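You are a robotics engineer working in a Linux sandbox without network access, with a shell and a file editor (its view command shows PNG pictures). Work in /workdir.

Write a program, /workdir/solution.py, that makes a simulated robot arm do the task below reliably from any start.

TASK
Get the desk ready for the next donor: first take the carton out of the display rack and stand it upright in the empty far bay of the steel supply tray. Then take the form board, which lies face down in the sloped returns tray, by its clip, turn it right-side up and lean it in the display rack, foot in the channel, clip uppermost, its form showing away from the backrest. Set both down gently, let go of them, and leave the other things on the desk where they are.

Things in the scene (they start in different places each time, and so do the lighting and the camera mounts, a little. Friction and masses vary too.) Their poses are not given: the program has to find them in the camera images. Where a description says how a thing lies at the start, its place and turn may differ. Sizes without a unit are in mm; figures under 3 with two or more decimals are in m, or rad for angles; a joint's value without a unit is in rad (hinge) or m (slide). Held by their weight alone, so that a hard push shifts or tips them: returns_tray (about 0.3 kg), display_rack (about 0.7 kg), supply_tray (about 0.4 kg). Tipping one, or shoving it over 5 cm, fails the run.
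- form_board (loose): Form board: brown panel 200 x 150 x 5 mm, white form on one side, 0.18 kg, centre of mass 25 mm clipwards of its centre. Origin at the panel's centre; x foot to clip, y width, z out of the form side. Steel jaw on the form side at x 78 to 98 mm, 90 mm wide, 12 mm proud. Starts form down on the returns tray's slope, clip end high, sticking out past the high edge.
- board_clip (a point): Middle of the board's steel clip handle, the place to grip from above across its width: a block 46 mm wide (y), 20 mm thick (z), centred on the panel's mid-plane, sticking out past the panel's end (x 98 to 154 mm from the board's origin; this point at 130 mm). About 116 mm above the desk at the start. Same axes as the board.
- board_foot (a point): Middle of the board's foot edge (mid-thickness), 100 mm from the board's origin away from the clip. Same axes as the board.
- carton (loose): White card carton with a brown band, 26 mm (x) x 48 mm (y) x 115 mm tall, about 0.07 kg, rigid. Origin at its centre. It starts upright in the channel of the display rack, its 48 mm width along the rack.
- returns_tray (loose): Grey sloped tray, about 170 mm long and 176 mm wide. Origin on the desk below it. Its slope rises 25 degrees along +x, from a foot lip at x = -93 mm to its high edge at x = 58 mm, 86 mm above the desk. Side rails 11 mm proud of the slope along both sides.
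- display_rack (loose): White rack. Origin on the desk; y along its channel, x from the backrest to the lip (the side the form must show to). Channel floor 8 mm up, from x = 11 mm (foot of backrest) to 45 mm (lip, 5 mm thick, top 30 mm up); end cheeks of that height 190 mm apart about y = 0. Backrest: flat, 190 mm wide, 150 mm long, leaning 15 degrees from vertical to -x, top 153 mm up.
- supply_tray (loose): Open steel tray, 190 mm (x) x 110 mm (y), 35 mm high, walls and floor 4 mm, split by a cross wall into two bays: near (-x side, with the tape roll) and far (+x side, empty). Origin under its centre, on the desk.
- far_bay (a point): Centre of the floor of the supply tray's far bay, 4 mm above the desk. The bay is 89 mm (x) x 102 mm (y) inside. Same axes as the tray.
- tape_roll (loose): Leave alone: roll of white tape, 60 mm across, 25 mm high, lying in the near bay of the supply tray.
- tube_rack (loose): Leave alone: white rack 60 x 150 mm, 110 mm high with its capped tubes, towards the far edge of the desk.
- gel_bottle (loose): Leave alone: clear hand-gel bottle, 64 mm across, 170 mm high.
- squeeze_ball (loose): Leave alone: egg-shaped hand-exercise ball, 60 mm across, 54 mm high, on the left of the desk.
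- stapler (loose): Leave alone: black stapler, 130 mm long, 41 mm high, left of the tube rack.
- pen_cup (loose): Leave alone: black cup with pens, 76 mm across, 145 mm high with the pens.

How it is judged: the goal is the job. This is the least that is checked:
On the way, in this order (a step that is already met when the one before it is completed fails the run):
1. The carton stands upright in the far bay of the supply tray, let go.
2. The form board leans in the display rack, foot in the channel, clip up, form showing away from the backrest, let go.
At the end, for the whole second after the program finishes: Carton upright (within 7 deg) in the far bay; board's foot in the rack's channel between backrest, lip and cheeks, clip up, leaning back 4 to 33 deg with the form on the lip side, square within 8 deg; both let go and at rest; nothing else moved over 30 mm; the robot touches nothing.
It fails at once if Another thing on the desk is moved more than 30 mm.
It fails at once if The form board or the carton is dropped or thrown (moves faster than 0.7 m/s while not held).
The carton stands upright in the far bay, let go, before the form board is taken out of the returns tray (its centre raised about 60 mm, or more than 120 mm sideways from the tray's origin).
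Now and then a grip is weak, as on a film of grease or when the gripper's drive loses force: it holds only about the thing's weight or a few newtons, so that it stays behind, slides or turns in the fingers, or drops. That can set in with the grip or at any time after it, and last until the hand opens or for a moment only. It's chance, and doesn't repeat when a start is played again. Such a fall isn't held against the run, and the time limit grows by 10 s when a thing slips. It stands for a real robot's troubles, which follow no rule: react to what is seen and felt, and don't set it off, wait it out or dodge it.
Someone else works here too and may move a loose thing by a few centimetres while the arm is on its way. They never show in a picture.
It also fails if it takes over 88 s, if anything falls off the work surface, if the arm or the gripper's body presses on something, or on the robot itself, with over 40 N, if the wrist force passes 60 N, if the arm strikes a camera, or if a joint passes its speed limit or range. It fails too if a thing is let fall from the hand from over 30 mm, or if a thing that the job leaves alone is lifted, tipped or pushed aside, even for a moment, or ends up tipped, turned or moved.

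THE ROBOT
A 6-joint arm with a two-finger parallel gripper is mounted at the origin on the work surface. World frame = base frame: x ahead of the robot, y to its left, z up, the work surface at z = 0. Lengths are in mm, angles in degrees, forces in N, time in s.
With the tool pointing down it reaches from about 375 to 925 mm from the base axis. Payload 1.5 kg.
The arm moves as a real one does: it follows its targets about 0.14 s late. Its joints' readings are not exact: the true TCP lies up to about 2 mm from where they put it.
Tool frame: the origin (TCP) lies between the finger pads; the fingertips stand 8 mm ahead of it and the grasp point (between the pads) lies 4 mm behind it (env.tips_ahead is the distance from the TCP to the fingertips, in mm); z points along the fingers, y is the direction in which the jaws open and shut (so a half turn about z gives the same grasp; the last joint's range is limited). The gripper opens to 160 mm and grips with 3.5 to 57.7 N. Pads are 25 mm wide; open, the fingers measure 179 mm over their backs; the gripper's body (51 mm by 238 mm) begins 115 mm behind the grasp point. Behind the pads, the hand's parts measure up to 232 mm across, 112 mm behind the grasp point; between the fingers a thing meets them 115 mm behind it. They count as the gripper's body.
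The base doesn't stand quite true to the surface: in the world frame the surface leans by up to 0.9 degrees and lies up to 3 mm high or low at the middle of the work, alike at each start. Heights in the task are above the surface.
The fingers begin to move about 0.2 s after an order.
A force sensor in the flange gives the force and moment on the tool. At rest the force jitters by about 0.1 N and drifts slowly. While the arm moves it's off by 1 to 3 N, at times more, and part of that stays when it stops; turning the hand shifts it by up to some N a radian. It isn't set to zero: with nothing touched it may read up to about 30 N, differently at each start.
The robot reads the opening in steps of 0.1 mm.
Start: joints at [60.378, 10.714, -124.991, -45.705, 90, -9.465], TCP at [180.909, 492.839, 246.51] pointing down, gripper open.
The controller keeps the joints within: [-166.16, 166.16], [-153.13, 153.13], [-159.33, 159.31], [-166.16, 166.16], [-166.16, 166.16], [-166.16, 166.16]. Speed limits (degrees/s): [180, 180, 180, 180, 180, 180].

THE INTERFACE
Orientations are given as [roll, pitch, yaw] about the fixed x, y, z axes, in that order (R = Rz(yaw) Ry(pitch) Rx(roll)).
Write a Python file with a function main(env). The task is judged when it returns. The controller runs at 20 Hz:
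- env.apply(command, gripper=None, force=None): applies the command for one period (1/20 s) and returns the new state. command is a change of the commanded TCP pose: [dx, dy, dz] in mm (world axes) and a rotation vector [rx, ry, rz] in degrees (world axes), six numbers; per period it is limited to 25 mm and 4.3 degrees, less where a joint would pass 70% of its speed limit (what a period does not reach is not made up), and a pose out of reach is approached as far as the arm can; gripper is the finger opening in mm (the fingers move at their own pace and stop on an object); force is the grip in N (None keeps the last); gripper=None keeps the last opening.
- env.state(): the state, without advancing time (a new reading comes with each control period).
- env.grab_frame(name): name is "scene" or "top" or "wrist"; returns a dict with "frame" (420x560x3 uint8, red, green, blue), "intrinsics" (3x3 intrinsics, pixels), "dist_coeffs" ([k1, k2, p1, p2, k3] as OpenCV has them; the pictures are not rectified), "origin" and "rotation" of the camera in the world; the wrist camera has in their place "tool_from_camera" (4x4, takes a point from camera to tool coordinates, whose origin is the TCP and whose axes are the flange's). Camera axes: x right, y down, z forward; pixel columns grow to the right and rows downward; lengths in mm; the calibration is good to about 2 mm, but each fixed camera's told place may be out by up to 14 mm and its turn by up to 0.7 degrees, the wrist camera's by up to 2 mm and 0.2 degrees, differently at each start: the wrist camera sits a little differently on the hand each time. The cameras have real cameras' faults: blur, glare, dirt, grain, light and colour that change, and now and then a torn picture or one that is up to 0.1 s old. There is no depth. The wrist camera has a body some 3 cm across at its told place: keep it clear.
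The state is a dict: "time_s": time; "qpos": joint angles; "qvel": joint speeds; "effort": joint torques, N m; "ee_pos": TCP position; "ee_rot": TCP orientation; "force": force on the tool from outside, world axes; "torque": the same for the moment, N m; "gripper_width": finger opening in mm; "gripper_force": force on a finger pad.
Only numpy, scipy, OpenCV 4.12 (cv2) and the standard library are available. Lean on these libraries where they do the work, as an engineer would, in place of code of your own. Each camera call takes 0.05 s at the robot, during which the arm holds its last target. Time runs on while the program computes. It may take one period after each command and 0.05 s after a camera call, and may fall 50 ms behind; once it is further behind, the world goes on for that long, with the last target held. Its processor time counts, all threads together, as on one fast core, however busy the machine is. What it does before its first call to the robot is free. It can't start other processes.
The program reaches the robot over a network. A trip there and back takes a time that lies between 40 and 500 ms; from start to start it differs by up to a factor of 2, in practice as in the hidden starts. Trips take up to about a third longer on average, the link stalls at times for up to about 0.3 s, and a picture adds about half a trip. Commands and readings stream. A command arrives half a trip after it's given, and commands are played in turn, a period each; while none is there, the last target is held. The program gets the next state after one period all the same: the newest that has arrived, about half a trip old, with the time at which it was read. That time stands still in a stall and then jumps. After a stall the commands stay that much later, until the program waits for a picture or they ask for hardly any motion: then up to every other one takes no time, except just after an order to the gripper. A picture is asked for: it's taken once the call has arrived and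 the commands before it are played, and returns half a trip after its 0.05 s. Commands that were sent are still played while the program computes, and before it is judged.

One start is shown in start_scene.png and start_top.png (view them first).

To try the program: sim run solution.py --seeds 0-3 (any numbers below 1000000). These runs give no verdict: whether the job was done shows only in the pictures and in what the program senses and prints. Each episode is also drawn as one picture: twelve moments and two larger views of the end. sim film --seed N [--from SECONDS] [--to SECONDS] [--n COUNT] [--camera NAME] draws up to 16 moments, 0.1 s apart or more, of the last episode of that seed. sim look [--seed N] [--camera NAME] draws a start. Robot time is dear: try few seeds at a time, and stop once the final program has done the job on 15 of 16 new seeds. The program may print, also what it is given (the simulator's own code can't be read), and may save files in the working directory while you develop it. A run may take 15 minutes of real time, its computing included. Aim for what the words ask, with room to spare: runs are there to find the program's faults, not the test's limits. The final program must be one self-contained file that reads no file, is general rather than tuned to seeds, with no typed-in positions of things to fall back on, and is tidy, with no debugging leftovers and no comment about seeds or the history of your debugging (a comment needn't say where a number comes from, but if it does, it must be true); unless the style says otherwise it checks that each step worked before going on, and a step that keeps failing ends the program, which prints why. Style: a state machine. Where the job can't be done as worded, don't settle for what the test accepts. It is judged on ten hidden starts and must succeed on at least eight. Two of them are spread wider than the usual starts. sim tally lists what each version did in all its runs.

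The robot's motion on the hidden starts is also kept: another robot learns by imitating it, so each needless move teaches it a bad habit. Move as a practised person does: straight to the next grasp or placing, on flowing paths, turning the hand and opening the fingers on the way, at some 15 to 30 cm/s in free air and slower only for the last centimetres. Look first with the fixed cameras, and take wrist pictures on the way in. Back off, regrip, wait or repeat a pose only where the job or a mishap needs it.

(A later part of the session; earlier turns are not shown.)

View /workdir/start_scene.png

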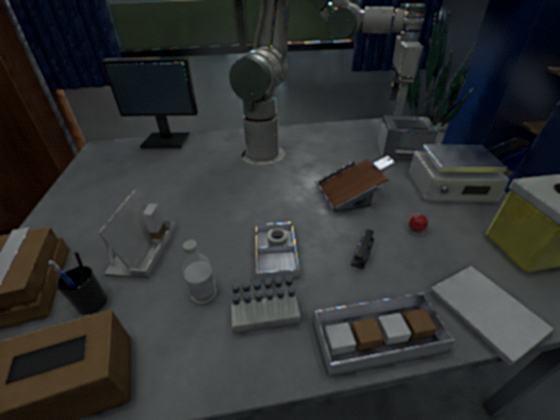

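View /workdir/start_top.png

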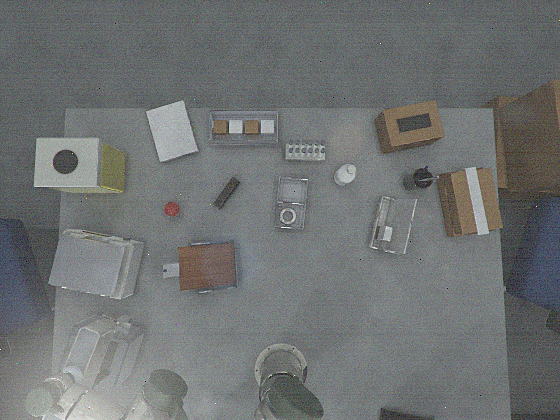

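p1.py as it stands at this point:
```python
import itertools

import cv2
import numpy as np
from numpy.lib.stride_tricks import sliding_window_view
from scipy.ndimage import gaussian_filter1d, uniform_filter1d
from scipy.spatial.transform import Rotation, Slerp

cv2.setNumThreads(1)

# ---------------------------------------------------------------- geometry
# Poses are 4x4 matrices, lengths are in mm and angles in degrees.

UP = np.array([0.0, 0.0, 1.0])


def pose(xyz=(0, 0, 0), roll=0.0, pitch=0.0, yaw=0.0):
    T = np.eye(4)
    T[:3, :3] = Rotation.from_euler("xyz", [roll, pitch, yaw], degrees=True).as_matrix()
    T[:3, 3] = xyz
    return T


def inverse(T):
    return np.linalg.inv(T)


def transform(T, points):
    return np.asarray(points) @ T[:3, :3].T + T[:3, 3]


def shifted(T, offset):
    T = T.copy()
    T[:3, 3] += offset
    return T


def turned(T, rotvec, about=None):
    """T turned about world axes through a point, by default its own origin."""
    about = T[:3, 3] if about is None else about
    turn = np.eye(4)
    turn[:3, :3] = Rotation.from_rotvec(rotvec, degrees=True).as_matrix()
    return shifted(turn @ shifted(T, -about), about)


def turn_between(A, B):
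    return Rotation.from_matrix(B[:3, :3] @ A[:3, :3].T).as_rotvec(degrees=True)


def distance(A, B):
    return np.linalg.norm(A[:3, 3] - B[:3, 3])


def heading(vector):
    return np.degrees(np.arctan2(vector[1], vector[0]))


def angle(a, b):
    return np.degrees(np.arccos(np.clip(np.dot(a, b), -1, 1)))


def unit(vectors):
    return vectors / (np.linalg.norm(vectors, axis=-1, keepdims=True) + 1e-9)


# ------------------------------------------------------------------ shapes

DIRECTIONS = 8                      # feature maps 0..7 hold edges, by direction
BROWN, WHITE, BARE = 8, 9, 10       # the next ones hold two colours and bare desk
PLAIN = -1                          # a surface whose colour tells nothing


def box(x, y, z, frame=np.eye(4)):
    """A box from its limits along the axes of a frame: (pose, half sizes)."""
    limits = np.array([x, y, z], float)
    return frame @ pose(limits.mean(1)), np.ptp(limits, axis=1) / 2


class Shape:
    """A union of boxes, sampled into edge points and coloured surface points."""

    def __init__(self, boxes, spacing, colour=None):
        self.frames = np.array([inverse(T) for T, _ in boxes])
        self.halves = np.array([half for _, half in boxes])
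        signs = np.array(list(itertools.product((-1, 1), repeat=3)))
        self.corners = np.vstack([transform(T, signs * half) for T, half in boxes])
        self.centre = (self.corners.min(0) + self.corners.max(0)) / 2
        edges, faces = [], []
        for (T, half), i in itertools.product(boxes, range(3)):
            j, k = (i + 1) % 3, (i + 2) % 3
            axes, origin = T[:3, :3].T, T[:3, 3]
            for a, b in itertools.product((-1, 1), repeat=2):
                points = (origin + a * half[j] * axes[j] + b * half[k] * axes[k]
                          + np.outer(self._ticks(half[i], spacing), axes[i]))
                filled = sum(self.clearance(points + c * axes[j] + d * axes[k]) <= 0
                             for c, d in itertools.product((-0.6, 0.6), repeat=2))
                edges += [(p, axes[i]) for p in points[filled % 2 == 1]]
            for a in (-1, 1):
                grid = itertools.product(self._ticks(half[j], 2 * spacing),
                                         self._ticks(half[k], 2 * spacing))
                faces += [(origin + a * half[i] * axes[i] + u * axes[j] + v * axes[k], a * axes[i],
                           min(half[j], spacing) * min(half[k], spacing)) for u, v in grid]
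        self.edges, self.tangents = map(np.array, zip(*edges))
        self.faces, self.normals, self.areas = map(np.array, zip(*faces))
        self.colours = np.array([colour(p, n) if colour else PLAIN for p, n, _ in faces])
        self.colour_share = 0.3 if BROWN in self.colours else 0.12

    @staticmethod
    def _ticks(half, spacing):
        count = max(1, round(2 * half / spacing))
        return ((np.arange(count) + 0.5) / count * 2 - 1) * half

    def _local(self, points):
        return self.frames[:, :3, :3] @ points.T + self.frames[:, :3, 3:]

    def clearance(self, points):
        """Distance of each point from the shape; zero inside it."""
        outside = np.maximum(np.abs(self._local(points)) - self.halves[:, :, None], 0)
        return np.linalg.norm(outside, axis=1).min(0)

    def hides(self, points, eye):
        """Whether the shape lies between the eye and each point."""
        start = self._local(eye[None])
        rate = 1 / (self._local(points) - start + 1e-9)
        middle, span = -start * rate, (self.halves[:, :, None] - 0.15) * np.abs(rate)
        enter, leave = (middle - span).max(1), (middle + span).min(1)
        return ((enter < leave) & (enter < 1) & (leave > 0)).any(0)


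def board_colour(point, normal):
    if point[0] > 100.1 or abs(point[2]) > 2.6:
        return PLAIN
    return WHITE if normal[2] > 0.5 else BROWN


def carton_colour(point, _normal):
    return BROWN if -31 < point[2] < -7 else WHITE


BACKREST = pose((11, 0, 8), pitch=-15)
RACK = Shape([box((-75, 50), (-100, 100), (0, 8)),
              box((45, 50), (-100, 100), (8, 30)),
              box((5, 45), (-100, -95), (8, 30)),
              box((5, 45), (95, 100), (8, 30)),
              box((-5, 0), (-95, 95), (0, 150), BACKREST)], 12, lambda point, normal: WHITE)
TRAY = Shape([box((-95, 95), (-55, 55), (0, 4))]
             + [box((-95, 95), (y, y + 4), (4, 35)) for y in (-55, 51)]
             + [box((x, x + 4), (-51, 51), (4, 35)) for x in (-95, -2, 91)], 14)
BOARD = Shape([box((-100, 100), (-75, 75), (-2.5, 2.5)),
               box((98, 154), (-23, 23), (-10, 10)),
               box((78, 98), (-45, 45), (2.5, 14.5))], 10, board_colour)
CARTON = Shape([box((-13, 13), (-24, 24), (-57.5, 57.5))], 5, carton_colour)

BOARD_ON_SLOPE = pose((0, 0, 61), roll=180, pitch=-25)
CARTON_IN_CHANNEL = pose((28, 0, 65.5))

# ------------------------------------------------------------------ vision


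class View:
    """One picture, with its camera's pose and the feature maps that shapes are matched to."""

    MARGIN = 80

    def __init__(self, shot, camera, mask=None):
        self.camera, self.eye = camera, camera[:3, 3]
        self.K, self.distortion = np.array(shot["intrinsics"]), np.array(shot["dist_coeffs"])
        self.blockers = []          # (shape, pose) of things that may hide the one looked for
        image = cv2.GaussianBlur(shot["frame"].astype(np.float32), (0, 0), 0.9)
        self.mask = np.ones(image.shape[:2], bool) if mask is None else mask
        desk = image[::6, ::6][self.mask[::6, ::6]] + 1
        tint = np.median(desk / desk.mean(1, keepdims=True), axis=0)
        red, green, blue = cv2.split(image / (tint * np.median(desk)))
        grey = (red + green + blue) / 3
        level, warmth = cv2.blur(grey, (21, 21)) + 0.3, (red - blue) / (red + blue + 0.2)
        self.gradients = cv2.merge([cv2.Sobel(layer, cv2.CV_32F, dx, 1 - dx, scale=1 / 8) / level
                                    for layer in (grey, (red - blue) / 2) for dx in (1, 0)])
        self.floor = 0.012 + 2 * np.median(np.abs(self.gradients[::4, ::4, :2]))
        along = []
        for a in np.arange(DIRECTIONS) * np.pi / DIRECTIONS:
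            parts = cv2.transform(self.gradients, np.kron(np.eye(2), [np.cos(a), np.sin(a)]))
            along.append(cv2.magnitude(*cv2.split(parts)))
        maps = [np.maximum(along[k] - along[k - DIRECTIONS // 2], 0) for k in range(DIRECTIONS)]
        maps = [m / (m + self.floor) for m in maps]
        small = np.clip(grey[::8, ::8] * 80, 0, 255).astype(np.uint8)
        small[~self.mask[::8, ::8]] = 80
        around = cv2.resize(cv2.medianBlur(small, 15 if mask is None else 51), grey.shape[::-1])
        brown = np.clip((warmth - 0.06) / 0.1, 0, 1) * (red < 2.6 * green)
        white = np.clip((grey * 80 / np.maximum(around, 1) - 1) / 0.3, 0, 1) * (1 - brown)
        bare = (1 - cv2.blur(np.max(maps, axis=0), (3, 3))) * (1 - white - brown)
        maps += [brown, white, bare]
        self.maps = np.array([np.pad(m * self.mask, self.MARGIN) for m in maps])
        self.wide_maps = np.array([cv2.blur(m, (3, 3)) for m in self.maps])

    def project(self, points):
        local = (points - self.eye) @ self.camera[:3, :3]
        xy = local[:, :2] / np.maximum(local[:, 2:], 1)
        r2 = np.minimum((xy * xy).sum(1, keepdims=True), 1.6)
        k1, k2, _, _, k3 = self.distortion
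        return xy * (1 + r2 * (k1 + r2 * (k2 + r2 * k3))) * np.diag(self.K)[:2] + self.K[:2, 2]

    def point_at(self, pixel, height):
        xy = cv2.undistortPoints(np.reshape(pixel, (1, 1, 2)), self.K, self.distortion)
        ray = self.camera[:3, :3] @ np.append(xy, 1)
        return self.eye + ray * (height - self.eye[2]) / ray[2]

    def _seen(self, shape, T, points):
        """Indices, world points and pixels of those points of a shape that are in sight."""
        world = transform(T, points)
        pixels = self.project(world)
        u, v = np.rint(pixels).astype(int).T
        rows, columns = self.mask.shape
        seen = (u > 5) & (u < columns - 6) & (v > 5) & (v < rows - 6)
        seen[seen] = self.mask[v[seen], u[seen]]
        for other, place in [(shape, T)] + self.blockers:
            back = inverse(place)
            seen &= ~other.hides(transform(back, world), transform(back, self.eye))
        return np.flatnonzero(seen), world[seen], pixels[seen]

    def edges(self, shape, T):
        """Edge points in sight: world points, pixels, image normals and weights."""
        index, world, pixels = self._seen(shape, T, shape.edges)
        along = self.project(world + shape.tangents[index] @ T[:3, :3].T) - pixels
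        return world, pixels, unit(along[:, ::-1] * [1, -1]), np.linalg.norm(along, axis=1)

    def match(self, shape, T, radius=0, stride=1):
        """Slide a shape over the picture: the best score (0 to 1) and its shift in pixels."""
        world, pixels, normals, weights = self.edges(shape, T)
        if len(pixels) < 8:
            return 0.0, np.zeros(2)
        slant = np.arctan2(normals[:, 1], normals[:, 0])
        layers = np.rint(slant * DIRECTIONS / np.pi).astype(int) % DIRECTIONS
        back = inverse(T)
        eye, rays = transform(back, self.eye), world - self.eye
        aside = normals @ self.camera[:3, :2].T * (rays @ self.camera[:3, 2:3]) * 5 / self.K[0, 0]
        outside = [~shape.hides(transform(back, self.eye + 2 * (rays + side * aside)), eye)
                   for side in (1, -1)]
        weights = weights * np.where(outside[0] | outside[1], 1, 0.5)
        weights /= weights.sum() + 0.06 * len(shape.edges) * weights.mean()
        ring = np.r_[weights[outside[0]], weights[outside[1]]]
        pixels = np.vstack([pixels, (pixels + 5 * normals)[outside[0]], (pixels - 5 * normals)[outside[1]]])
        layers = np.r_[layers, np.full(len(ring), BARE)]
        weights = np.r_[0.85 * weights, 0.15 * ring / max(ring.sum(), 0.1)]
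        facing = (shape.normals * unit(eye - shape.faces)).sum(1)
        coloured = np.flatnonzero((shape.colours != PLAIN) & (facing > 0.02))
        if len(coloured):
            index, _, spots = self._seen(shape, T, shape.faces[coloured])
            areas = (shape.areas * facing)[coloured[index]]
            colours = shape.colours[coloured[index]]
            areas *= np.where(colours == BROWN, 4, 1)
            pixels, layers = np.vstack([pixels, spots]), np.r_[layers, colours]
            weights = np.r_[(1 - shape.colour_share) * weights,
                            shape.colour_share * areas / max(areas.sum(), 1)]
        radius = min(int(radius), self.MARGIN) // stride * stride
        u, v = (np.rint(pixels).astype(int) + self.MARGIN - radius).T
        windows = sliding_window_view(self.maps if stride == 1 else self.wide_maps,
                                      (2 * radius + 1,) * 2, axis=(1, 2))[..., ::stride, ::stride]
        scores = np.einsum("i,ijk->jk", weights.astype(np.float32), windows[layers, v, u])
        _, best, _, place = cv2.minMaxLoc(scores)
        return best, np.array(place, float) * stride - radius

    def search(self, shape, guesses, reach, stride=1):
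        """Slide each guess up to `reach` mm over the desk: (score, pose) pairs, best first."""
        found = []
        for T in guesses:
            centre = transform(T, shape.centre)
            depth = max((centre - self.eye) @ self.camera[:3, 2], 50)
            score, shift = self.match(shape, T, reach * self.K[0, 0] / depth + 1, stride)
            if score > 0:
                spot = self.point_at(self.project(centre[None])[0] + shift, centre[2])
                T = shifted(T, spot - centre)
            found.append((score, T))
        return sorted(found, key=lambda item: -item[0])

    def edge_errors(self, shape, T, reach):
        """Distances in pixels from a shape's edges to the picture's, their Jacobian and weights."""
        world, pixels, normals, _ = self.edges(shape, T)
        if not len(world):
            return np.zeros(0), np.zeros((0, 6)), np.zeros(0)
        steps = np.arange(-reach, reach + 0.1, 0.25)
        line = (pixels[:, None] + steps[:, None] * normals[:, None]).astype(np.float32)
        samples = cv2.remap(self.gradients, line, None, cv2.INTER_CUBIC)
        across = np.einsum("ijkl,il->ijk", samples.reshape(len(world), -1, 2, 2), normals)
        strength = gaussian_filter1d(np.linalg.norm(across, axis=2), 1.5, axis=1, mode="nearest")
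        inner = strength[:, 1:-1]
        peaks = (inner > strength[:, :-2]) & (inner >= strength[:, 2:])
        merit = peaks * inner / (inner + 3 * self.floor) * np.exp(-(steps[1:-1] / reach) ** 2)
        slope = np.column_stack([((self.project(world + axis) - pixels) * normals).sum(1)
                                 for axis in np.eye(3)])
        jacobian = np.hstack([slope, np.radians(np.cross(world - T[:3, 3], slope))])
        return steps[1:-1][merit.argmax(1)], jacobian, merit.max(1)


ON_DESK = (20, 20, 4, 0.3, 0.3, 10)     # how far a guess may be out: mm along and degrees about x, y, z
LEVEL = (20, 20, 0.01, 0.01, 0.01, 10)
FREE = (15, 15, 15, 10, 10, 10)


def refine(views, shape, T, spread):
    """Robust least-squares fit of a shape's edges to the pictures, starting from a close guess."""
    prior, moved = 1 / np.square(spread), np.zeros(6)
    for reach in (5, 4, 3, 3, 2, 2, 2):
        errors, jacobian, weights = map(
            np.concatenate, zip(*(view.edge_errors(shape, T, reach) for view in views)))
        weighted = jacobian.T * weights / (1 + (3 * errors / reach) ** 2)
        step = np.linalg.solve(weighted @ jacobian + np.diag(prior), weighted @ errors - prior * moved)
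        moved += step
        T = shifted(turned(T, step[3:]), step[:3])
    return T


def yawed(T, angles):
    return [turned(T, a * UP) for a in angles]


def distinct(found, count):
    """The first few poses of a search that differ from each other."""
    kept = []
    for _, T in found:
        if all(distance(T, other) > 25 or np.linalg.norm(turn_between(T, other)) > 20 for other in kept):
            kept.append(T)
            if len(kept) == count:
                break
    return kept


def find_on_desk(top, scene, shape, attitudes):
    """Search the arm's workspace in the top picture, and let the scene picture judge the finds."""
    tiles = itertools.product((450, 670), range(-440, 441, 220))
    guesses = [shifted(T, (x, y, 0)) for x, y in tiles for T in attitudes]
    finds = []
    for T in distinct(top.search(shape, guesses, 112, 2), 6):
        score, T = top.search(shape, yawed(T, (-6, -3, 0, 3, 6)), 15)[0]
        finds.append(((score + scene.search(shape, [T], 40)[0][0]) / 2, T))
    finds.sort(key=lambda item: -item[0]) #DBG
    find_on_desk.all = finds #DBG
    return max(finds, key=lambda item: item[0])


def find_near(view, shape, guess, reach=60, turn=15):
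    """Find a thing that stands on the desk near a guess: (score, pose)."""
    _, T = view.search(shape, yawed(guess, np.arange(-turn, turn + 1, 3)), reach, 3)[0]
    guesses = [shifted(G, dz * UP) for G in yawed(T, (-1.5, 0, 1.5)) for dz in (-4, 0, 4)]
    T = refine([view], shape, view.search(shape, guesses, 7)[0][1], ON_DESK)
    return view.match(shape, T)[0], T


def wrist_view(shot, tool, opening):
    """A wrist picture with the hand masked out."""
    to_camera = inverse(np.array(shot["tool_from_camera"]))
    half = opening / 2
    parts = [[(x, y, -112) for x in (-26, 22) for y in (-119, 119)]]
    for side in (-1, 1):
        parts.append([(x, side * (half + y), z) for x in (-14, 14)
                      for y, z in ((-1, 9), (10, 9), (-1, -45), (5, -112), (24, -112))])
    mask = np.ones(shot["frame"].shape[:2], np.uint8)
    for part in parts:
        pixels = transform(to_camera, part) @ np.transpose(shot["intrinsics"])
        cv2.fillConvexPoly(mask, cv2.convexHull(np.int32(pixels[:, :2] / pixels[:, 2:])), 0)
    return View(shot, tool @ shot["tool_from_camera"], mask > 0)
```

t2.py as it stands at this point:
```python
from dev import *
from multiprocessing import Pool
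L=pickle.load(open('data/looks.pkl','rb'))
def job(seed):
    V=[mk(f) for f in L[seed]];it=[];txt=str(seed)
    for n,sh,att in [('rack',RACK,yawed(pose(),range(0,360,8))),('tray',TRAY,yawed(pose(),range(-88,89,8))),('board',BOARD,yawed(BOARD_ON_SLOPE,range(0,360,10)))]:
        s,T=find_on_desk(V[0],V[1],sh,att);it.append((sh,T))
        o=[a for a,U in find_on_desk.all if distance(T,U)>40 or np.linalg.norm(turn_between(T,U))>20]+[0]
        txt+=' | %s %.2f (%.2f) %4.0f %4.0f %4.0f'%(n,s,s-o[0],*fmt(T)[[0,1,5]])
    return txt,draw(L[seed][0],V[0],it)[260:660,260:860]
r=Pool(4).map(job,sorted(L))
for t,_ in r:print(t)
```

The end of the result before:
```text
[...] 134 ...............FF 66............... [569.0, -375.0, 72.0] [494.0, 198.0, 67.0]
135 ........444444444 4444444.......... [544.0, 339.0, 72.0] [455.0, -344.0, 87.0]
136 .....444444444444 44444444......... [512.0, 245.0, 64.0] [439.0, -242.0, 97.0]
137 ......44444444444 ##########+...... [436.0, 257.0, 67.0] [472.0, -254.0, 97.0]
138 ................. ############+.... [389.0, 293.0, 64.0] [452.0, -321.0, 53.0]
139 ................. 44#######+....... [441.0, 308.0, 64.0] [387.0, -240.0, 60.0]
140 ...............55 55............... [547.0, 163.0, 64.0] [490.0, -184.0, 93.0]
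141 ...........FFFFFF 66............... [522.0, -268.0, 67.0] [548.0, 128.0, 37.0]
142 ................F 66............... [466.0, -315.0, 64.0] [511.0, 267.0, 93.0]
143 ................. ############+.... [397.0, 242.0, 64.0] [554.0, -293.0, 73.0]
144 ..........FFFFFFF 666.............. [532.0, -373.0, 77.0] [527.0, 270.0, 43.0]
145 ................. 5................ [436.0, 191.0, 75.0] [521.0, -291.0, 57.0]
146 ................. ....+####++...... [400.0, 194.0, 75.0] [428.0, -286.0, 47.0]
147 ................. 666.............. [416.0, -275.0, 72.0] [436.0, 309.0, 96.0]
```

```bash
cd /workdir; python3 - <<'E'
s=open('p1.py').read()
s=s.replace('''

BOARD_ON_SLOPE = pose((0, 0, 61), roll=180, pitch=-25)
CARTON_IN_CHANNEL = pose((28, 0, 65.5))
''','''
TAPE = Shape([box((19, 30), (-8, 8), (0, 25), pose(yaw=a)) for a in range(0, 360, 30)],
             16, lambda point, normal: WHITE)

BOARD_ON_SLOPE = pose((0, 0, 61), roll=180, pitch=-25)
CARTON_IN_CHANNEL = [pose((28, y, 65.5)) for y in range(-70, 71, 10)]
CARTON_IN_BAY = pose((46.5, 0, 61.5))
TAPE_IN_BAY = [pose((-46.5 + x, y, 4)) for x in (-8, 8) for y in (-10, 10)]
''',1)
a=s.index('def find_on_desk');b=s.index('def find_near')
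s=s[:a]+'''def find_on_desk(top, scene, shape, attitudes, content=None, taken=()):
    """Search the arm's workspace in the top picture for a thing: (score, pose).

    The finds are judged in both fixed pictures, together with what the thing should contain,
    given as (shape, places). Poses in `taken` belong to other things.
    """
    tiles = itertools.product((420, 650), range(-440, 441, 220))
    guesses = [shifted(T, (x, y, 0)) for x, y in tiles for T in attitudes]
    found = [(score, T) for score, T in top.search(shape, guesses, 120, 2)
             if all(distance(T, other) > 110 for other in taken)]
    finds = []
    for T in distinct(found, 8):
        seen = [top.search(shape, yawed(T, (-6, -3, 0, 3, 6)), 15)[0]]
        seen.append(scene.search(shape, [seen[0][1]], 40)[0])
        total = sum(score for score, _ in seen) / 2
        if content:
            inside = [view.search(content[0], [place @ P for P in content[1]], 8)[0][0]
                      for view, (_, place) in zip((top, scene), seen)]
            total = 0.65 * total + 0.35 * np.mean(inside)
        finds.append((total, seen[0][1]))
    find_on_desk.all = sorted(finds, key=lambda item: -item[0]) #DBG
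    return max(finds, key=lambda item: item[0])


'''+s[b:]
open('p1.py','w').write(s)
t=open('t2.py').read()
t=t.replace("for n,sh,att in [('rack',RACK,yawed(pose(),range(0,360,8))),('tray',TRAY,yawed(pose(),range(-88,89,8))),('board',BOARD,yawed(BOARD_ON_SLOPE,range(0,360,10)))]:","for n,sh,att,c in [('board',BOARD,yawed(BOARD_ON_SLOPE,range(0,360,15)),None),('rack',RACK,yawed(pose(),range(0,360,10)),(CARTON,CARTON_IN_CHANNEL)),('tray',TRAY,yawed(pose(),range(-80,81,10)),(TAPE,TAPE_IN_BAY))]:").replace("sh,att);","sh,att,c,[T for _,T in it]);").replace("    return txt,","    return txt+' %.1f'%(time.process_time()-t0),").replace("    V=[mk","    t0=time.process_time();V=[mk")
open('t2.py','w').write(t)
E
OMP_NUM_THREADS=1 python3 t2.py
cat > p2.py <<'E'


# --------------------------------------------------------------------- arm

PERIOD = 0.05
START = pose((180.909, 492.839, 246.51), roll=180, yaw=69.843)      # the controller's first target
SHOULDER, OFFSET, UPPER_ARM, FOREARM, WRIST, HAND = 339.56, 86.33, 420.47, 333.94, 206.47, 267.17
FAST, NEAR, SLOW, CREEP = 280, 170, 60, 12                          # mm/s
TURN_RATE, JOINT_RATE = 55, 95                                      # degrees/s


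def joints(tools):
    """Inverse kinematics for a stack of tool poses, on the branch that the arm starts in."""
    axis = tools[:, :3, 2]
    wrist = tools[:, :3, 3] - HAND * axis
    base = (np.arctan2(wrist[:, 1], wrist[:, 0])
            - np.arcsin(np.minimum(OFFSET / np.hypot(wrist[:, 0], wrist[:, 1]), 1)))
    out = np.column_stack([np.cos(base), np.sin(base), 0 * base])
    side = np.cross(UP, out)
    link = unit(np.cross(axis, side))
    fourth = wrist - WRIST * link
    r, h = (fourth * out).sum(1), fourth[:, 2] - SHOULDER
    bend = np.arccos(np.clip((r * r + h * h - UPPER_ARM ** 2 - FOREARM ** 2)
                             / (2 * UPPER_ARM * FOREARM), -1, 1))
    lift = np.arctan2(r, h) - np.arctan2(FOREARM * np.sin(bend), UPPER_ARM + FOREARM * np.cos(bend))
    pitch = (np.arctan2((link * out).sum(1), link[:, 2]) - lift - bend + np.pi) % (2 * np.pi) - np.pi
    swing = np.arccos(np.clip(-(axis * side).sum(1), -1, 1))
    spin = np.arctan2(-(tools[:, :3, 1] * link).sum(1), (tools[:, :3, 0] * link).sum(1))
    return np.degrees(np.column_stack([base, lift, -bend, pitch, swing, spin]))


def reachable(tools):
    """Whether all the poses keep clear of joint limits, singularities and the arm itself."""
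    q = joints(np.array(tools))
    return bool(np.all((q > (-150, -45, -155, -125, 20, -161)) & (q < (150, 100, -15, 110, 160, 161))))


def coordinates(T):
    """Position, roll, pitch and yaw, with the yaw wound the way that the last joint can follow."""
    roll, pitch, yaw = Rotation.from_matrix(T[:3, :3]).as_euler("xyz", degrees=True)
    q = joints(T[None])[0]
    return np.r_[T[:3, 3], roll % 360, pitch, yaw + 360 * np.round((q[0] - q[5] - yaw) / 360)]


def poses(rows):
    stack = np.tile(np.eye(4), (len(rows), 1, 1))
    stack[:, :3, :3] = Rotation.from_euler("xyz", rows[:, 3:], degrees=True).as_matrix()
    stack[:, :3, 3] = rows[:, :3]
    return stack


def trajectory(start, legs, blend=7):
    """One pose per period along legs of (pose, speed), with rounded corners and soft ends."""
    rows, speeds = [coordinates(start)], []
    for T, speed in legs:
        leg = np.linspace(rows[-1], coordinates(T), 21)
        radius = np.hypot(leg[:, 0], leg[:, 1])
        leg[:, :2] *= np.maximum(min(430, radius[0], radius[-1]) / radius, 1)[:, None]  # skirt the base
        rows += list(leg[1:])
        speeds += [speed] * 20
    rows = np.array(rows)
    steps = np.diff(rows, axis=0)
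    times = np.r_[0, np.cumsum(np.max([
        np.linalg.norm(steps[:, :3], axis=1) / speeds,
        np.linalg.norm(steps[:, 3:], axis=1) / TURN_RATE,
        np.abs(np.diff(joints(poses(rows)), axis=0)).max(1) / JOINT_RATE], axis=0))]
    lead = blend // 2 + 1
    ticks = np.arange(1 - lead, np.ceil(times[-1] / PERIOD) + lead + 1) * PERIOD
    rows = np.column_stack([np.interp(ticks, times, column) for column in rows.T])
    for size in (blend, 3):
        rows = uniform_filter1d(rows, size, axis=0, mode="nearest")
    return poses(rows)


class Stop(Exception):
    """The job cannot go on."""


class Arm:
    """The robot, with the pose last commanded."""

    def __init__(self, env):
        self.env, self.target = env, START

    @property
    def tool(self):
        state = self.env.state()
        return pose(state["ee_pos"], *state["ee_rot"])

    @property
    def force(self):
        return np.array(self.env.state()["force"])

    @property
    def opening(self):
        return self.env.state()["gripper_width"]

    def step(self, T=None, opening=None, grip=None):
        T = self.target if T is None else T
        command = np.r_[T[:3, 3] - self.target[:3, 3], turn_between(self.target, T)]
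        self.target = T
        return self.env.apply(command, gripper=opening, force=grip)

    def move(self, legs, opening=None, grip=None, until=None, blend=7):
        """Follow the legs; brake and return False as soon as `until` holds."""
        path = trajectory(self.target, legs, blend)
        for i, T in enumerate(path):
            self.step(T, opening, grip)
            opening = grip = None
            if until and until():
                if i and distance(T, path[i - 1]) > NEAR * PERIOD + 1:
                    for share in (0.7, 0.4, 0.15):
                        self.step(shifted(self.target, share * (T - path[i - 1])[:3, 3]))
                return False
        return True

    def settle(self):
        for _ in range(14):
            state = self.step()
            if np.abs(state["qvel"]).max() < 2 and distance(self.tool, self.target) < 5:
                return

    def bumps(self, limit=12):
        """A test for contact forces beyond those felt now."""
        rest = self.force
        return lambda: np.linalg.norm(self.force - rest) > limit

    def touch_down(self, goal):
        """Lower the load to the goal, and on until it is borne; return how far above the goal that is."""
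        above = shifted(goal, 20 * UP)
        level = shifted(goal, max(0.75 * (self.target[2, 3] - goal[2, 3]), 30) * UP)
        felt = [self.force[2]] * 12

        def borne():
            felt.append(self.force[2])
            near = self.tool[2, 3] - goal[2, 3] < 12
            return felt[-1] - np.median(felt[-12:-3]) > (2.5 if near else 7)

        if self.move([(level, NEAR), (above, NEAR), (goal, SLOW * 0.7)], until=borne):
            self.move([(shifted(goal, -9 * UP), CREEP)], until=borne, blend=1)
        self.step(shifted(self.target, (self.tool[2, 3] - self.target[2, 3]) * UP))
        return self.target[2, 3] - goal[2, 3]

    def wait_for_fingers(self, done):
        for _ in range(30):
            before = self.opening
            self.step()
            if done(self.opening, abs(self.opening - before)):
                return

    def fixed_view(self, name):
        shot = self.env.grab_frame(name)
        return View(shot, pose(shot["origin"], *shot["rotation"]))

    def wrist_view(self):
        return wrist_view(self.env.grab_frame("wrist"), self.tool, self.opening)


# ---------------------------------------------------------------- planning

CLEAR = 190                 # a height that passes over everything on the desk
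FOOT = np.array([-100.0, 0, 0])
FOOT_X = 24                 # where the board's foot goes in the rack's channel
LEAN = 18                   # the lean at which the board then meets the backrest's top edge
HAND_POINTS = np.array(
    list(itertools.product((-12, 12), (-43, -33, 33, 43), (8, -10, -35, -60, -90)))
    + list(itertools.product((-26, 0, 26), np.linspace(-119, 119, 11), (-116, -150, -190)))
    + list(itertools.product((50, 88), (-18, 18), (-172, -208))), float)


def carton_grasps():
    """Tool poses in the carton's frame, each with the width between the pads."""
    return [(pose((0, 0, 30), 180, tilt, yaw) @ pose((0, 0, 4)), 26 if yaw % 180 else 48)
            for yaw in (0, 180, 90, 270) for tilt in range(-70, 71, 10)]


def board_grasps():
    """Tool poses in the board's frame, each with the width between the pads."""
    return [(pose((128, 0, 0), pitch=slant - 90) @ pose((0, 0, 4), yaw=yaw), 46)
            for yaw in (0, 180) for slant in range(-75, 76, 10)]


def board_in_rack(rack, lean):
    return rack @ pose((FOOT_X, 0, 8), roll=180, pitch=-90 - lean) @ pose(-FOOT)


def at_height(T, height):
    return shifted(T, (height - T[2, 3]) * UP)


def carried(tool, shape, held, height):
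    """The tool pose raised or lowered so that the lowest corner of its load is at a height."""
    return shifted(tool, (height - transform(tool @ held, shape.corners)[:, 2].min()) * UP)


def hand_clearance(tool, obstacles):
    points = transform(tool, HAND_POINTS)
    return min([shape.clearance(transform(inverse(T), points)).min() for shape, T in obstacles])


def plan_standing(tray, held, tool):
    """The tool pose that stands the held carton squarely in the far bay with the least turning."""
    goals = [tray @ CARTON_IN_BAY @ pose(yaw=yaw) @ inverse(held) for yaw in (0, 90, 180, 270)]
    goals = [T for T in goals if reachable([T, shifted(T, CLEAR * UP)])]
    return min(goals, key=lambda T: abs(coordinates(T)[5] - coordinates(tool)[5]), default=None)


def plan_leaning(rack, held):
    """The tool poses at which the held board's foot lands and at which the board is let go.

    Close to its base the arm cannot tilt the hand as far as the board leans. The hand then turns
    less than the board, which pivots between the eased fingers while the channel keeps its foot.
    """
    for pivot in range(0, 76, 5):
        leant = board_in_rack(rack, LEAN) @ inverse(held)
        leant = turned(leant, pivot * rack[:3, 1], transform(leant, (0, 0, -7)))
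        if reachable([leant, shifted(leant, 30 * UP), shifted(leant, 70 * UP)]):
            for lean in range(5, -41, -5):
                landed = board_in_rack(rack, lean) @ inverse(held)
                if reachable(trajectory(shifted(landed, CLEAR * UP), [(landed, FAST), (leant, FAST)], 1)):
                    return landed, leant
    return None


def find_in_hand(views, shape, tool, held):
    """The load's pose in the tool frame: as gripped, unless it is seen to have turned or slid."""
    def slipped(turn, across, along):
        return pose((across, 0, along - 7), pitch=turn) @ pose((0, 0, 7)) @ held

    def score(slip):
        return np.mean([view.match(shape, tool @ slipped(*slip), 2, 2)[0] for view in views])

    near = max(itertools.product((-1.5, 0, 1.5), (-2, 0, 2), (-3, 0, 3)), key=score)
    far = max(itertools.product(range(-60, 76, 5), (0,), (0, 8, 16, 24)), key=score)
    for size in (2.5, 1.2):
        far = max(far + size * np.array(list(itertools.product((-1, 0, 1), repeat=3))), key=score)
    print("inhand", near, round(score(near), 2), far, round(score(far), 2)) #DBG
    return slipped(*far) if score(far) > score(near) + 0.06 else held


# ----------------------------------------------------------- state machine


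class Job:
    """Each state is a method that does one step, checks it and returns the next state."""

    TRIES = 4

    def __init__(self, env):
        self.arm = Arm(env)
        self.where = {}                     # shape -> pose as last seen
        self.load = CARTON                  # the thing being worked on
        self.grasp = self.width = None      # tool pose in the load's frame; width between the pads
        self.held = None                    # the load's pose in the tool frame
        self.scene_shift = None             # pixels by which the scene camera's calibration is out

    def run(self):
        state, visits = self.survey, Counter()
        while state:
            name = f"{state.__name__} ({'carton' if self.load is CARTON else 'board'})"
            visits[name] += 1
            if visits[name] > self.TRIES:
                raise Stop(f"{name} did not work in {self.TRIES} tries")
            self.say(name)
            state = state()

    def say(self, text):
        print(f"{self.arm.env.state()['time_s']:5.1f} s  {text}")

    def lost(self):
        return self.arm.opening < self.width - 8

    def scene_view(self):
        view = self.arm.fixed_view("scene")
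        if self.scene_shift is not None:
            view.K[:2, 2] += self.scene_shift
        return view

    def choose_grasp(self):
        """Pick the handiest grasp from which the load can also be put down; return its tool pose."""
        place, now = self.where[self.load], self.arm.target
        obstacles = [item for item in self.where.items() if item[0] is not self.load]
        options = []
        for grasp, width in carton_grasps() if self.load is CARTON else board_grasps():
            tool = place @ grasp
            tool = shifted(tool, max(0, 5 - transform(tool, HAND_POINTS)[:, 2].min()) * UP)
            slant = angle(-grasp[:3, 2], UP if self.load is CARTON else (1, 0, 0))
            turn = abs(coordinates(tool)[5] - coordinates(now)[5])
            cost = (1.2 * angle(-tool[:3, 2], UP) ** 2 + slant ** 2 + 5 * turn + 50 * (48 - width)
                    + 1500 * tool[2, 0] * (self.load is CARTON) + 20000 * tool[2, 1] ** 2)
            options.append((cost, tool, width))
        for _, tool, width in sorted(options, key=lambda option: option[0]):
            held = inverse(tool) @ place
            if (tool[2, 2] < -0.4 and abs(tool[2, 1]) < 0.6 and hand_clearance(tool, obstacles) > 4
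                    and reachable([tool, shifted(tool, 130 * UP)])
                    and (plan_standing(self.where[TRAY], held, tool) if self.load is CARTON
                         else plan_leaning(self.where[RACK], held)) is not None):
                self.width = width
                return tool
        raise Stop("it lies where the hand cannot take it")

    def survey(self):
        """Find the board, the rack, the carton and the supply tray with the fixed cameras."""
        top, scene = self.arm.fixed_view("top"), self.scene_view()
        self.where = {}
        for name, shape, attitudes, content in (
                ("form board", BOARD, yawed(BOARD_ON_SLOPE, range(0, 360, 15)), None),
                ("display rack", RACK, yawed(pose(), range(0, 360, 10)), (CARTON, CARTON_IN_CHANNEL)),
                ("supply tray", TRAY, yawed(pose(), range(-80, 81, 10)), (TAPE, TAPE_IN_BAY))):
            score, T = find_on_desk(top, scene, shape, attitudes, content, self.where.values())
            print(name, round(score, 2), fmt(T)) #DBG
            if score < 0.3:
                self.say(f"cannot see the {name}")
                return self.survey
            self.where[shape] = T
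        self.where[CARTON] = top.search(CARTON, [self.where[RACK] @ T for T in CARTON_IN_CHANNEL], 4)[0][1]
        return self.approach

    def approach(self):
        """Go above the load and measure its pose with the wrist camera."""
        grasp, now = self.choose_grasp(), self.arm.target
        hover = at_height(grasp, max(grasp[2, 3] + 130, CLEAR + 30))
        rise = [(at_height(now, CLEAR + 10), FAST)] if now[2, 3] < CLEAR else []
        self.arm.move(rise + [(hover, FAST)], opening=None if rise else 130)
        self.arm.settle()
        view = self.arm.wrist_view()
        if self.load is CARTON:
            score, rack = find_near(view, RACK, self.where[RACK], 75)
            print("rack", round(score, 2), fmt(rack)) #DBG
            self.where[RACK] = rack
            view.blockers = [(RACK, rack)]
            _, T = view.search(CARTON, [rack @ T for T in CARTON_IN_CHANNEL], 6)[0]
            T = refine([view], CARTON, T, LEVEL)
            score = view.match(CARTON, T)[0]
        else:
            score, T = find_near(view, BOARD, self.where[BOARD], 75)
        print("load", round(score, 2), fmt(T)) #DBG
        if score < 0.4:
            raise Stop("not seen")
        self.where[self.load] = T
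        return self.take

    def take(self):
        """Go down to the load and close the fingers on it."""
        arm, grasp = self.arm, self.choose_grasp()
        legs = [(shifted(grasp, 75 * UP), NEAR), (shifted(grasp, 20 * UP), NEAR), (grasp, SLOW * 1.5)]
        if not arm.move(legs, opening=self.width + 26, until=arm.bumps()):
            self.say("bumped into something on the way down")
            return self.approach
        arm.step(opening=0, grip=20 if self.load is CARTON else 50)
        if self.scene_shift is None:
            view = self.scene_view()
            view.blockers = [(CARTON, self.where[CARTON])]
            s_, self.scene_shift = view.match(RACK, self.where[RACK], 14)
            print("shift", s_, self.scene_shift) #DBG
        arm.wait_for_fingers(lambda opening, change: opening < self.width + 6 and change < 0.3)
        if abs(arm.opening - self.width) > 5:
            self.say(f"the fingers closed to {arm.opening:.0f} mm, not {self.width}")
            self.let_go()
            return self.approach
        self.held = inverse(arm.tool) @ self.where[self.load]
        print("held", fmt(self.held), arm.opening) #DBG
        self.held = turned(self.held, np.degrees(np.cross(max(
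            (sign * axis for axis in self.held[:3, :3].T for sign in (-1, 1)), key=lambda a: a[1]), (0, 1, 0))), np.zeros(3))
        self.held[1, 3] = 0
        return self.carry_carton if self.load is CARTON else self.carry_board

    def let_go(self):
        self.arm.step(opening=self.width + 30)
        self.arm.wait_for_fingers(lambda opening, change: opening > self.width + 12)

    def carry_carton(self):
        arm, now = self.arm, self.arm.target
        goal = plan_standing(self.where[TRAY], self.held, now)
        up, over = (carried(T, CARTON, self.held, CLEAR) for T in (now, goal))
        if not arm.move([(shifted(now, 20 * UP), NEAR), (up, FAST), (over, FAST),
                         (shifted(goal, 100 * UP), FAST)], until=self.lost, blend=9):
            return self.search
        arm.settle()
        return self.stand_carton

    def stand_carton(self):
        arm = self.arm
        view = arm.wrist_view()
        self.held = find_in_hand([view], CARTON, arm.tool, self.held)
        view.blockers = [(CARTON, arm.tool @ self.held)]
        score, tray = find_near(view, TRAY, self.where[TRAY], 70)
        print("tray", round(score, 2), fmt(tray)) #DBG
        self.where[TRAY] = tray
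        gap = arm.touch_down(plan_standing(tray, self.held, arm.target))
        print("gap", gap) #DBG
        self.let_go()
        self.where[CARTON] = arm.tool @ self.held
        self.load = BOARD
        return self.approach

    def carry_board(self):
        arm, now = self.arm, self.arm.target
        landed, _ = plan_leaning(self.where[RACK], self.held)
        length = (now @ self.held)[:3, 0]
        hanging = turned(now, unit(np.cross(length, UP)) * angle(length, UP))
        hanging = shifted(hanging, -50 * length)
        up, over = (carried(T, BOARD, self.held, CLEAR) for T in (hanging, landed))
        legs = [(shifted(now, 25 * UP), NEAR * 0.7), (shifted(up, 15 * UP), FAST), (over, FAST)]
        print("reach", reachable(trajectory(now, legs))) #DBG
        if not arm.move(legs, until=self.lost, blend=9):
            return self.search
        arm.settle()
        return self.lean_board

    def lean_board(self):
        arm = self.arm
        scene, wrist = self.scene_view(), arm.wrist_view()
        self.held = find_in_hand([wrist, scene], BOARD, arm.tool, self.held)
        scene.blockers = [(BOARD, arm.tool @ self.held)]
        score, rack = scene.search(RACK, yawed(self.where[RACK], range(-12, 13, 3)), 60)[0]
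        print("rack again", round(score, 2), fmt(inverse(self.where[RACK]) @ rack), scene.match(RACK, self.where[RACK], 1)) #DBG
        landed, leant = plan_leaning(self.where[RACK], self.held)
        print(fmt(landed), fmt(leant)) #DBG
        gap = arm.touch_down(landed)
        print("gap", gap) #DBG
        arm.step(opening=0, grip=6)
        arm.move([(shifted(leant, gap * UP), NEAR * 0.6)])
        self.let_go()
        arm.move([(shifted(arm.target, 70 * UP), NEAR)])
        arm.settle()
        scene, wrist = self.scene_view(), arm.wrist_view()
        return None

    def search(self):
        self.arm.settle()
        self.arm.wrist_view(), self.scene_view()
        raise Stop("dropped")


def main(env):
    try:
        Job(env).run()
    except Stop as reason:
        print(f"stopped: {reason}")
E
cat > harness.py <<'E'

def fmt(T): return np.round(np.r_[T[:3,3],Rotation.from_matrix(T[:3,:3]).as_euler('xyz',degrees=True)],1)
np.set_printoptions(precision=2,suppress=True,linewidth=200)
class Rec:
    def __init__(s,env): s.e=env;s.log=[];s.fr=[];s.job=None;s.name=''
    def state(s): return s.e.state()
    def apply(s,c,gripper=None,force=None):
        gripper,force=inject(s,gripper,force)
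        r=s.e.apply(c,gripper=gripper,force=force);s.log.append((s.job.arm.target,gripper,force,r,s.name));return r
    def grab_frame(s,n):
        f=s.e.grab_frame(n);j=s.job
        s.fr.append(dict(f,name=n,state=s.e.state(),step=s.name,held=j.held,shift=j.scene_shift,where={k:j.where.get(globals()[k]) for k in ('RACK','TRAY','BOARD','CARTON')}));return f
def inject(s,g,f): return g,f
def main(env):
    import pickle,traceback
    r=Rec(env);r.job=j=Job(r);say=j.say
    def say2(t): r.name=t;say(t)
    j.say=say2
    try: j.run()
    except Stop as e: print('stopped',e)
    except Exception: print(traceback.format_exc())
    finally:
        tag='%05d'%(int(r.fr[0]['origin'][0]*1000)%100000);print('tag',tag)
        pickle.dump((r.log,r.fr),open('data/run_%s.pkl'%tag,'wb'))
E
sed -i 's/^import itertools/import itertools\nfrom collections import Counter/; s/Rotation, Slerp/Rotation/' p1.py
cat p1.py p2.py harness.py > trial.py; python3 -c "
from trial import *
j=Job(None)
for r,b in [((414,258,61),(576,-352,63)),((531,-378,64),(370,300,95)),((389,293,64),(452,-321,53))]:
  j.where={RACK:pose((*r[:2],0),yaw=r[2]),TRAY:pose((590,90,0)),BOARD:pose((*b[:2],0),yaw=b[2])@BOARD_ON_SLOPE};j.where[CARTON]=j.where[RACK]@CARTON_IN_CHANNEL[9]
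  j.load=CARTON;print(fmt(j.choose_grasp()));j.load=BOARD;g=j.choose_grasp();print(fmt(g),[fmt(T) for T in plan_leaning(j.where[RACK],inverse(g)@j.where[BOARD])])
"
```

```text
100 | board 0.67 (0.19)  446 -404   63 | rack 0.56 (0.10)  514  253   80 | tray 0.58 (0.15)  505   33    7 1.6
101 | board 0.72 (0.22)  491  292   66 | rack 0.49 (0.12)  608 -337   67 | tray 0.53 (0.16)  461   16    3 1.5
102 | board 0.71 (0.17)  584 -332   87 | rack 0.50 (0.05)  428  242   73 | tray 0.57 (0.21)  528   44    4 1.5
103 | board 0.71 (0.21)  536  274   99 | rack 0.53 (0.14)  530 -345   73 | tray 0.50 (0.13)  444   72   -3 1.7
104 | board 0.71 (0.24)  576 -271   51 | rack 0.48 (0.04)  531  363   66 | tray 0.59 (0.17)  622  100    0 1.4
105 | board 0.68 (0.24)  521 -387   45 | rack 0.52 (0.05)  442  206   70 | tray 0.52 (0.06)  519  -40    3 1.4
106 | board 0.71 (0.20)  406  331   78 | rack 0.45 (0.07)  441 -261   63 | tray 0.58 (0.15)  604  -73   -6 1.5
107 | board 0.71 (0.20)  537 -317   84 | rack 0.53 (0.03)  417  145   80 | tray 0.58 (0.22)  654  -12   -3 1.7
108 | board 0.69 (0.23)  441 -411   51 | rack 0.50 (0.06)  358  291   80 | tray 0.51 (0.17)  501   25   -3 1.5
109 | board 0.70 (0.20)  513  292   54 | rack 0.47 (0.10)  554 -232   70 | tray 0.52 (0.16)  634   34    0 1.5
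110 | board 0.69 (0.20)  511  174   81 | rack 0.46 (0.07)  594 -245   76 | tray 0.50 (0.10)  626  -54    4 1.9
111 | board 0.69 (0.15)  392 -291   87 | rack 0.54 (0.09)  568  206   80 | tray 0.52 (0.14)  645  -59    6 1.9
112 | board 0.66 (0.18)  452 -375   66 | rack 0.49 (0.07)  438  210   64 | tray 0.51 (0.02)  608  -74   -3 1.8
113 | board 0.67 (0.17)  434 -363   66 | rack 0.52 (0.08)  557  163   63 | tray 0.51 (0.12)  489 -132    7 1.7
114 | board 0.62 (0.21)  482  352   96 | rack 0.51 (0.11)  434 -407   70 | tray 0.57 (0.12)  484  -14    0 1.6
115 | board 0.61 (0.21)  525  268   87 | rack 0.46 (0.09)  522 -324   70 | tray 0.46 (0.03)  510  -24    3 1.7
116 | board 0.63 (0.16)  477 -365   87 | rack 0.47 (0.10)  410  127   70 | tray 0.54 (0.09)  632 -103    3 1.6
117 | board 0.65 (0.21)  497 -443   69 | rack 0.49 (0.09)  445  256   67 | tray 0.47 (0.17)  546   31    6 1.6
118 | board 0.69 (0.19)  485  182   75 | rack 0.45 (0.07)  599 -393   80 | tray 0.45 (0.04)  499  -64    7 1.7
119 | board 0.71 (0.18)  399 -234   78 | rack 0.53 (0.10)  399  302   63 | tray 0.58 (0.11)  596  -72    0 1.9
120 | board 0.69 (0.21)  538 -299   66 | rack 0.45 (0.04)  595  268   67 | tray 0.51 (0.10)  535  -72   -3 1.9
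121 | board 0.66 (0.19)  395 -376   63 | rack 0.53 (0.12)  428  311   67 | tray 0.51 (0.08)  637 -120    3 1.6
122 | board 0.66 (0.22)  575 -353   63 | rack 0.46 (0.02)  413  254   63 | tray 0.52 (0.10)  583   -7    3 1.5
123 | board 0.60 (0.18)  530  255   72 | rack 0.50 (0.11)  454 -332   67 | tray 0.53 (0.21)  650   12   -3 1.8
124 | board 0.72 (0.24)  543  303   84 | rack 0.47 (0.08)  555 -207   73 | tray 0.50 (0.17)  604   50    4 1.7
125 | board 0.69 (0.20)  586 -251   87 | rack 0.46 (0.09)  559  362   77 | tray 0.49 (0.15)  447   34    0 1.7
126 | board 0.73 (0.21)  423 -243   69 | rack 0.54 (0.11)  340  271   80 | tray 0.58 (0.11)  619   75   -3 1.6
127 | board 0.68 (0.16)  372 -372   90 | rack 0.45 (0.06)  434  264   77 | tray 0.59 (0.11)  508   28   -6 1.8
128 | board 0.71 (0.21)  491  313   81 | rack 0.46 (0.08)  434 -262   77 | tray 0.57 (0.16)  575    4    7 1.8
129 | board 0.69 (0.20)  385  362   84 | rack 0.43 (0.10)  420 -422   67 | tray 0.51 (0.18)  596 -107   -3 1.8
130 | board 0.60 (0.19)  503  137   69 | rack 0.41 (0.06)  409 -448   70 | tray 0.45 (0.13)  616  -83   -3 1.7
131 | board 0.68 (0.20)  392 -304   48 | rack 0.50 (0.09)  430  276   73 | tray 0.52 (0.10)  561  -83   -3 1.7
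132 | board 0.69 (0.19)  407  267   72 | rack 0.50 (0.13)  410 -205   80 | tray 0.47 (0.01)  630  -19   14 1.7
133 | board 0.67 (0.20)  442 -368   72 | rack 0.52 (0.10)  579  299   77 | tray 0.49 (0.01)  639   47    6 1.9
134 | board 0.67 (0.19)  489  198   66 | rack 0.45 (0.09)  568 -376   73 | tray 0.47 (0.14)  580  -15   -3 1.9
135 | board 0.71 (0.19)  454 -345   87 | rack 0.51 (0.08)  543  337   70 | tray 0.61 (0.20)  520   34    0 1.9
136 | board 0.70 (0.20)  438 -243   96 | rack 0.52 (0.11)  507  249   66 | tray 0.57 (0.17)  592   -3    4 1.7
137 | board 0.68 (0.15)  471 -255   96 | rack 0.45 (0.10)  439  257   67 | tray 0.52 (0.11)  478  -32    6 1.7
138 | board 0.69 (0.22)  451 -322   54 | rack 0.47 (0.08)  388  293   63 | tray 0.47 (0.01)  611    0    0 1.7
139 | board 0.66 (0.17)  387 -239   60 | rack 0.49 (0.09)  443  309   63 | tray 0.48 (0.02)  500   29    4 1.8
140 | board 0.67 (0.18)  493 -184   93 | rack 0.50 (0.08)  548  165   66 | tray 0.57 (0.11)  461  -15    3 1.9
141 | board 0.65 (0.18)  547  128   36 | rack 0.45 (0.07)  520 -269   67 | tray 0.49 (0.14)  654 -127   -3 1.9
142 | board 0.60 (0.18)  510  267   93 | rack 0.45 (0.07)  465 -316   64 | tray 0.49 (0.15)  588  -48    3 1.8
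143 | board 0.58 (0.18)  553 -294   72 | rack 0.48 (0.05)  399  242   63 | tray 0.58 (0.11)  527  -50    3 1.6
144 | board 0.59 (0.15)  529  270   45 | rack 0.46 (0.10)  531 -375   77 | tray 0.49 (0.13)  576  -25    3 1.3
145 | board 0.66 (0.20)  520 -291   57 | rack 0.45 (0.06)  434  192   77 | tray 0.54 (0.10)  465   -0    3 1.9
146 | board 0.53 (0.13)  427 -287   48 | rack 0.40 (0.05)  402  195   76 | tray 0.33 (0.01)  592  -46    0 1.9
147 | board 0.71 (0.24)  439  309   96 | rack 0.45 (0.09)  419 -272   73 | tray 0.53 (0.16)  642    8    0 1.8
[409.7 291.6  91.6 180.   10.   61. ]
[ 627.8 -250.4  111.6  180.    30.    63. ] [array([436.2, 298.1, 231.7, 180. , -30. ,  61. ]), array([391.4, 217.2, 220. , 180. , -18. ,  61. ])]
[ 525.  -344.7   91.6  180.    10.    64. ]
[360.1 413.6 111.6 180.   30.   95. ] [array([ 533.9, -372. ,  232.1,  180. ,  -40. ,   64. ]), array([ 512. , -416.9,  222.4,  180. ,  -53. ,   64. ])]
[383.  326.3  91.6 180.   10.   64. ]
[ 520.6 -229.9  111.6  180.    30.    53. ] [array([409.1, 334.2, 231.7, 180. , -30. ,  64. ]), array([368.5, 251. , 220. , 180. , -18. ,  64. ])]
<string>:6: UserWarning: Gimbal lock detected. Setting third angle to zero since it is not possible to uniquely determine all angles.
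```

```bash
cd /workdir; python3 - <<'E'
s=open('p1.py').read()
s=s.replace("        total = sum(score for score, _ in seen) / 2\n","        total = outline = (seen[0][0] + seen[1][0]) / 2\n").replace("0.65 * total + 0.35","0.7 * outline + 0.3").replace("finds.append((total, seen[0][1]))","finds.append((total, outline, seen[0][1]))")
s=s.replace('''    find_on_desk.all = sorted(finds, key=lambda item: -item[0]) #DBG
    return max(finds, key=lambda item: item[0])
''','''    find_on_desk.all = sorted([f[::2] for f in finds], key=lambda item: -item[0]) #DBG
    total, _, best = max(finds, key=lambda find: find[0])
    alike = [find for find in finds if distance(find[2], best) < 70 and find[2][:3, 0] @ best[:3, 0] > 0.7]
    return total, max(alike, key=lambda find: find[1])[2]
''')
open('p1.py','w').write(s)
s=open('p2.py').read()
s=s.replace('''            tool = place @ grasp
''','''            tool = place @ grasp
            if tool[2, 2] > -0.4 or abs(tool[2, 1]) > 0.6:
                continue
''').replace("tool[2, 2] < -0.4 and abs(tool[2, 1]) < 0.6 and hand_clearance(tool, obstacles) > 4\n                    and reachable","hand_clearance(tool, obstacles) > 4 and reachable")
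open('p2.py','w').write(s)
E
cat p1.py p2.py harness.py > trial.py; sim run trial.py --seeds 122
```

```text
seed 122: ran (26.56 s, 2.33 s of it while the program computed)
  peaks (forces smoothed over 0.04 s; joint_speed as a share of its limit): {'wrist_N': 19.16, 'joint_speed': 0.34}
  printed:
      0.0 s  survey (carton)
    form board 0.67 [ 550.6 -343.9   61.   180.   -25.    63. ]
    display rack 0.46 [399.3 264.7  -0.    0.    0.   60. ]
    supply tray 0.52 [567.3  -1.4   0.    0.    0.    0. ]
      1.6 s  approach (carton)
    rack 0.55 [411.2 265.9   0.1   0.1  -0.   62.1]
    load 0.64 [390.7 307.6  65.6   0.1  -0.   60.2]
      3.4 s  take (carton)
    shift 0.4088945686817169 [0. 3.]
    held [   5.    -0.4   26.1 -180.     9.9   -0. ] 47.824
      5.3 s  carry_carton (carton)
      8.6 s  stand_carton (carton)
    inhand (-1.5, 2, 3) 0.42 [-1.2  1.3  6.8] 0.43
    tray 0.53 [575.4   1.    0.    0.1   0.    1.8]
    gap 8.182523086126949
     10.6 s  approach (board)
    load 0.71 [ 564.8 -340.3   60.5 -179.9  -25.3   63.5]
     12.7 s  take (board)
    held [-73.1  -0.4 101.4   0.1  55.    0.1] 45.75
     14.5 s  carry_board (board)
    reach True
     18.8 s  lean_board (board)
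    inhand (0, 0, 0) 0.42 [ 0.   0.  -1.3] 0.42
    rack again 0.46 [-0. -0.  0.  0.  0. -0.] (0.4564224183559418, array([0., 0.]))
    [ 423.4  288.5  233.1 -179.9  -35.    62.1] [ 389.2  223.9  220.1 -179.9  -18.    62.1]
    gap -3.3139188376986795
    tag 76134
seed 122 drawn, picture: /workdir/pics/film_4_122.png
1 run
```

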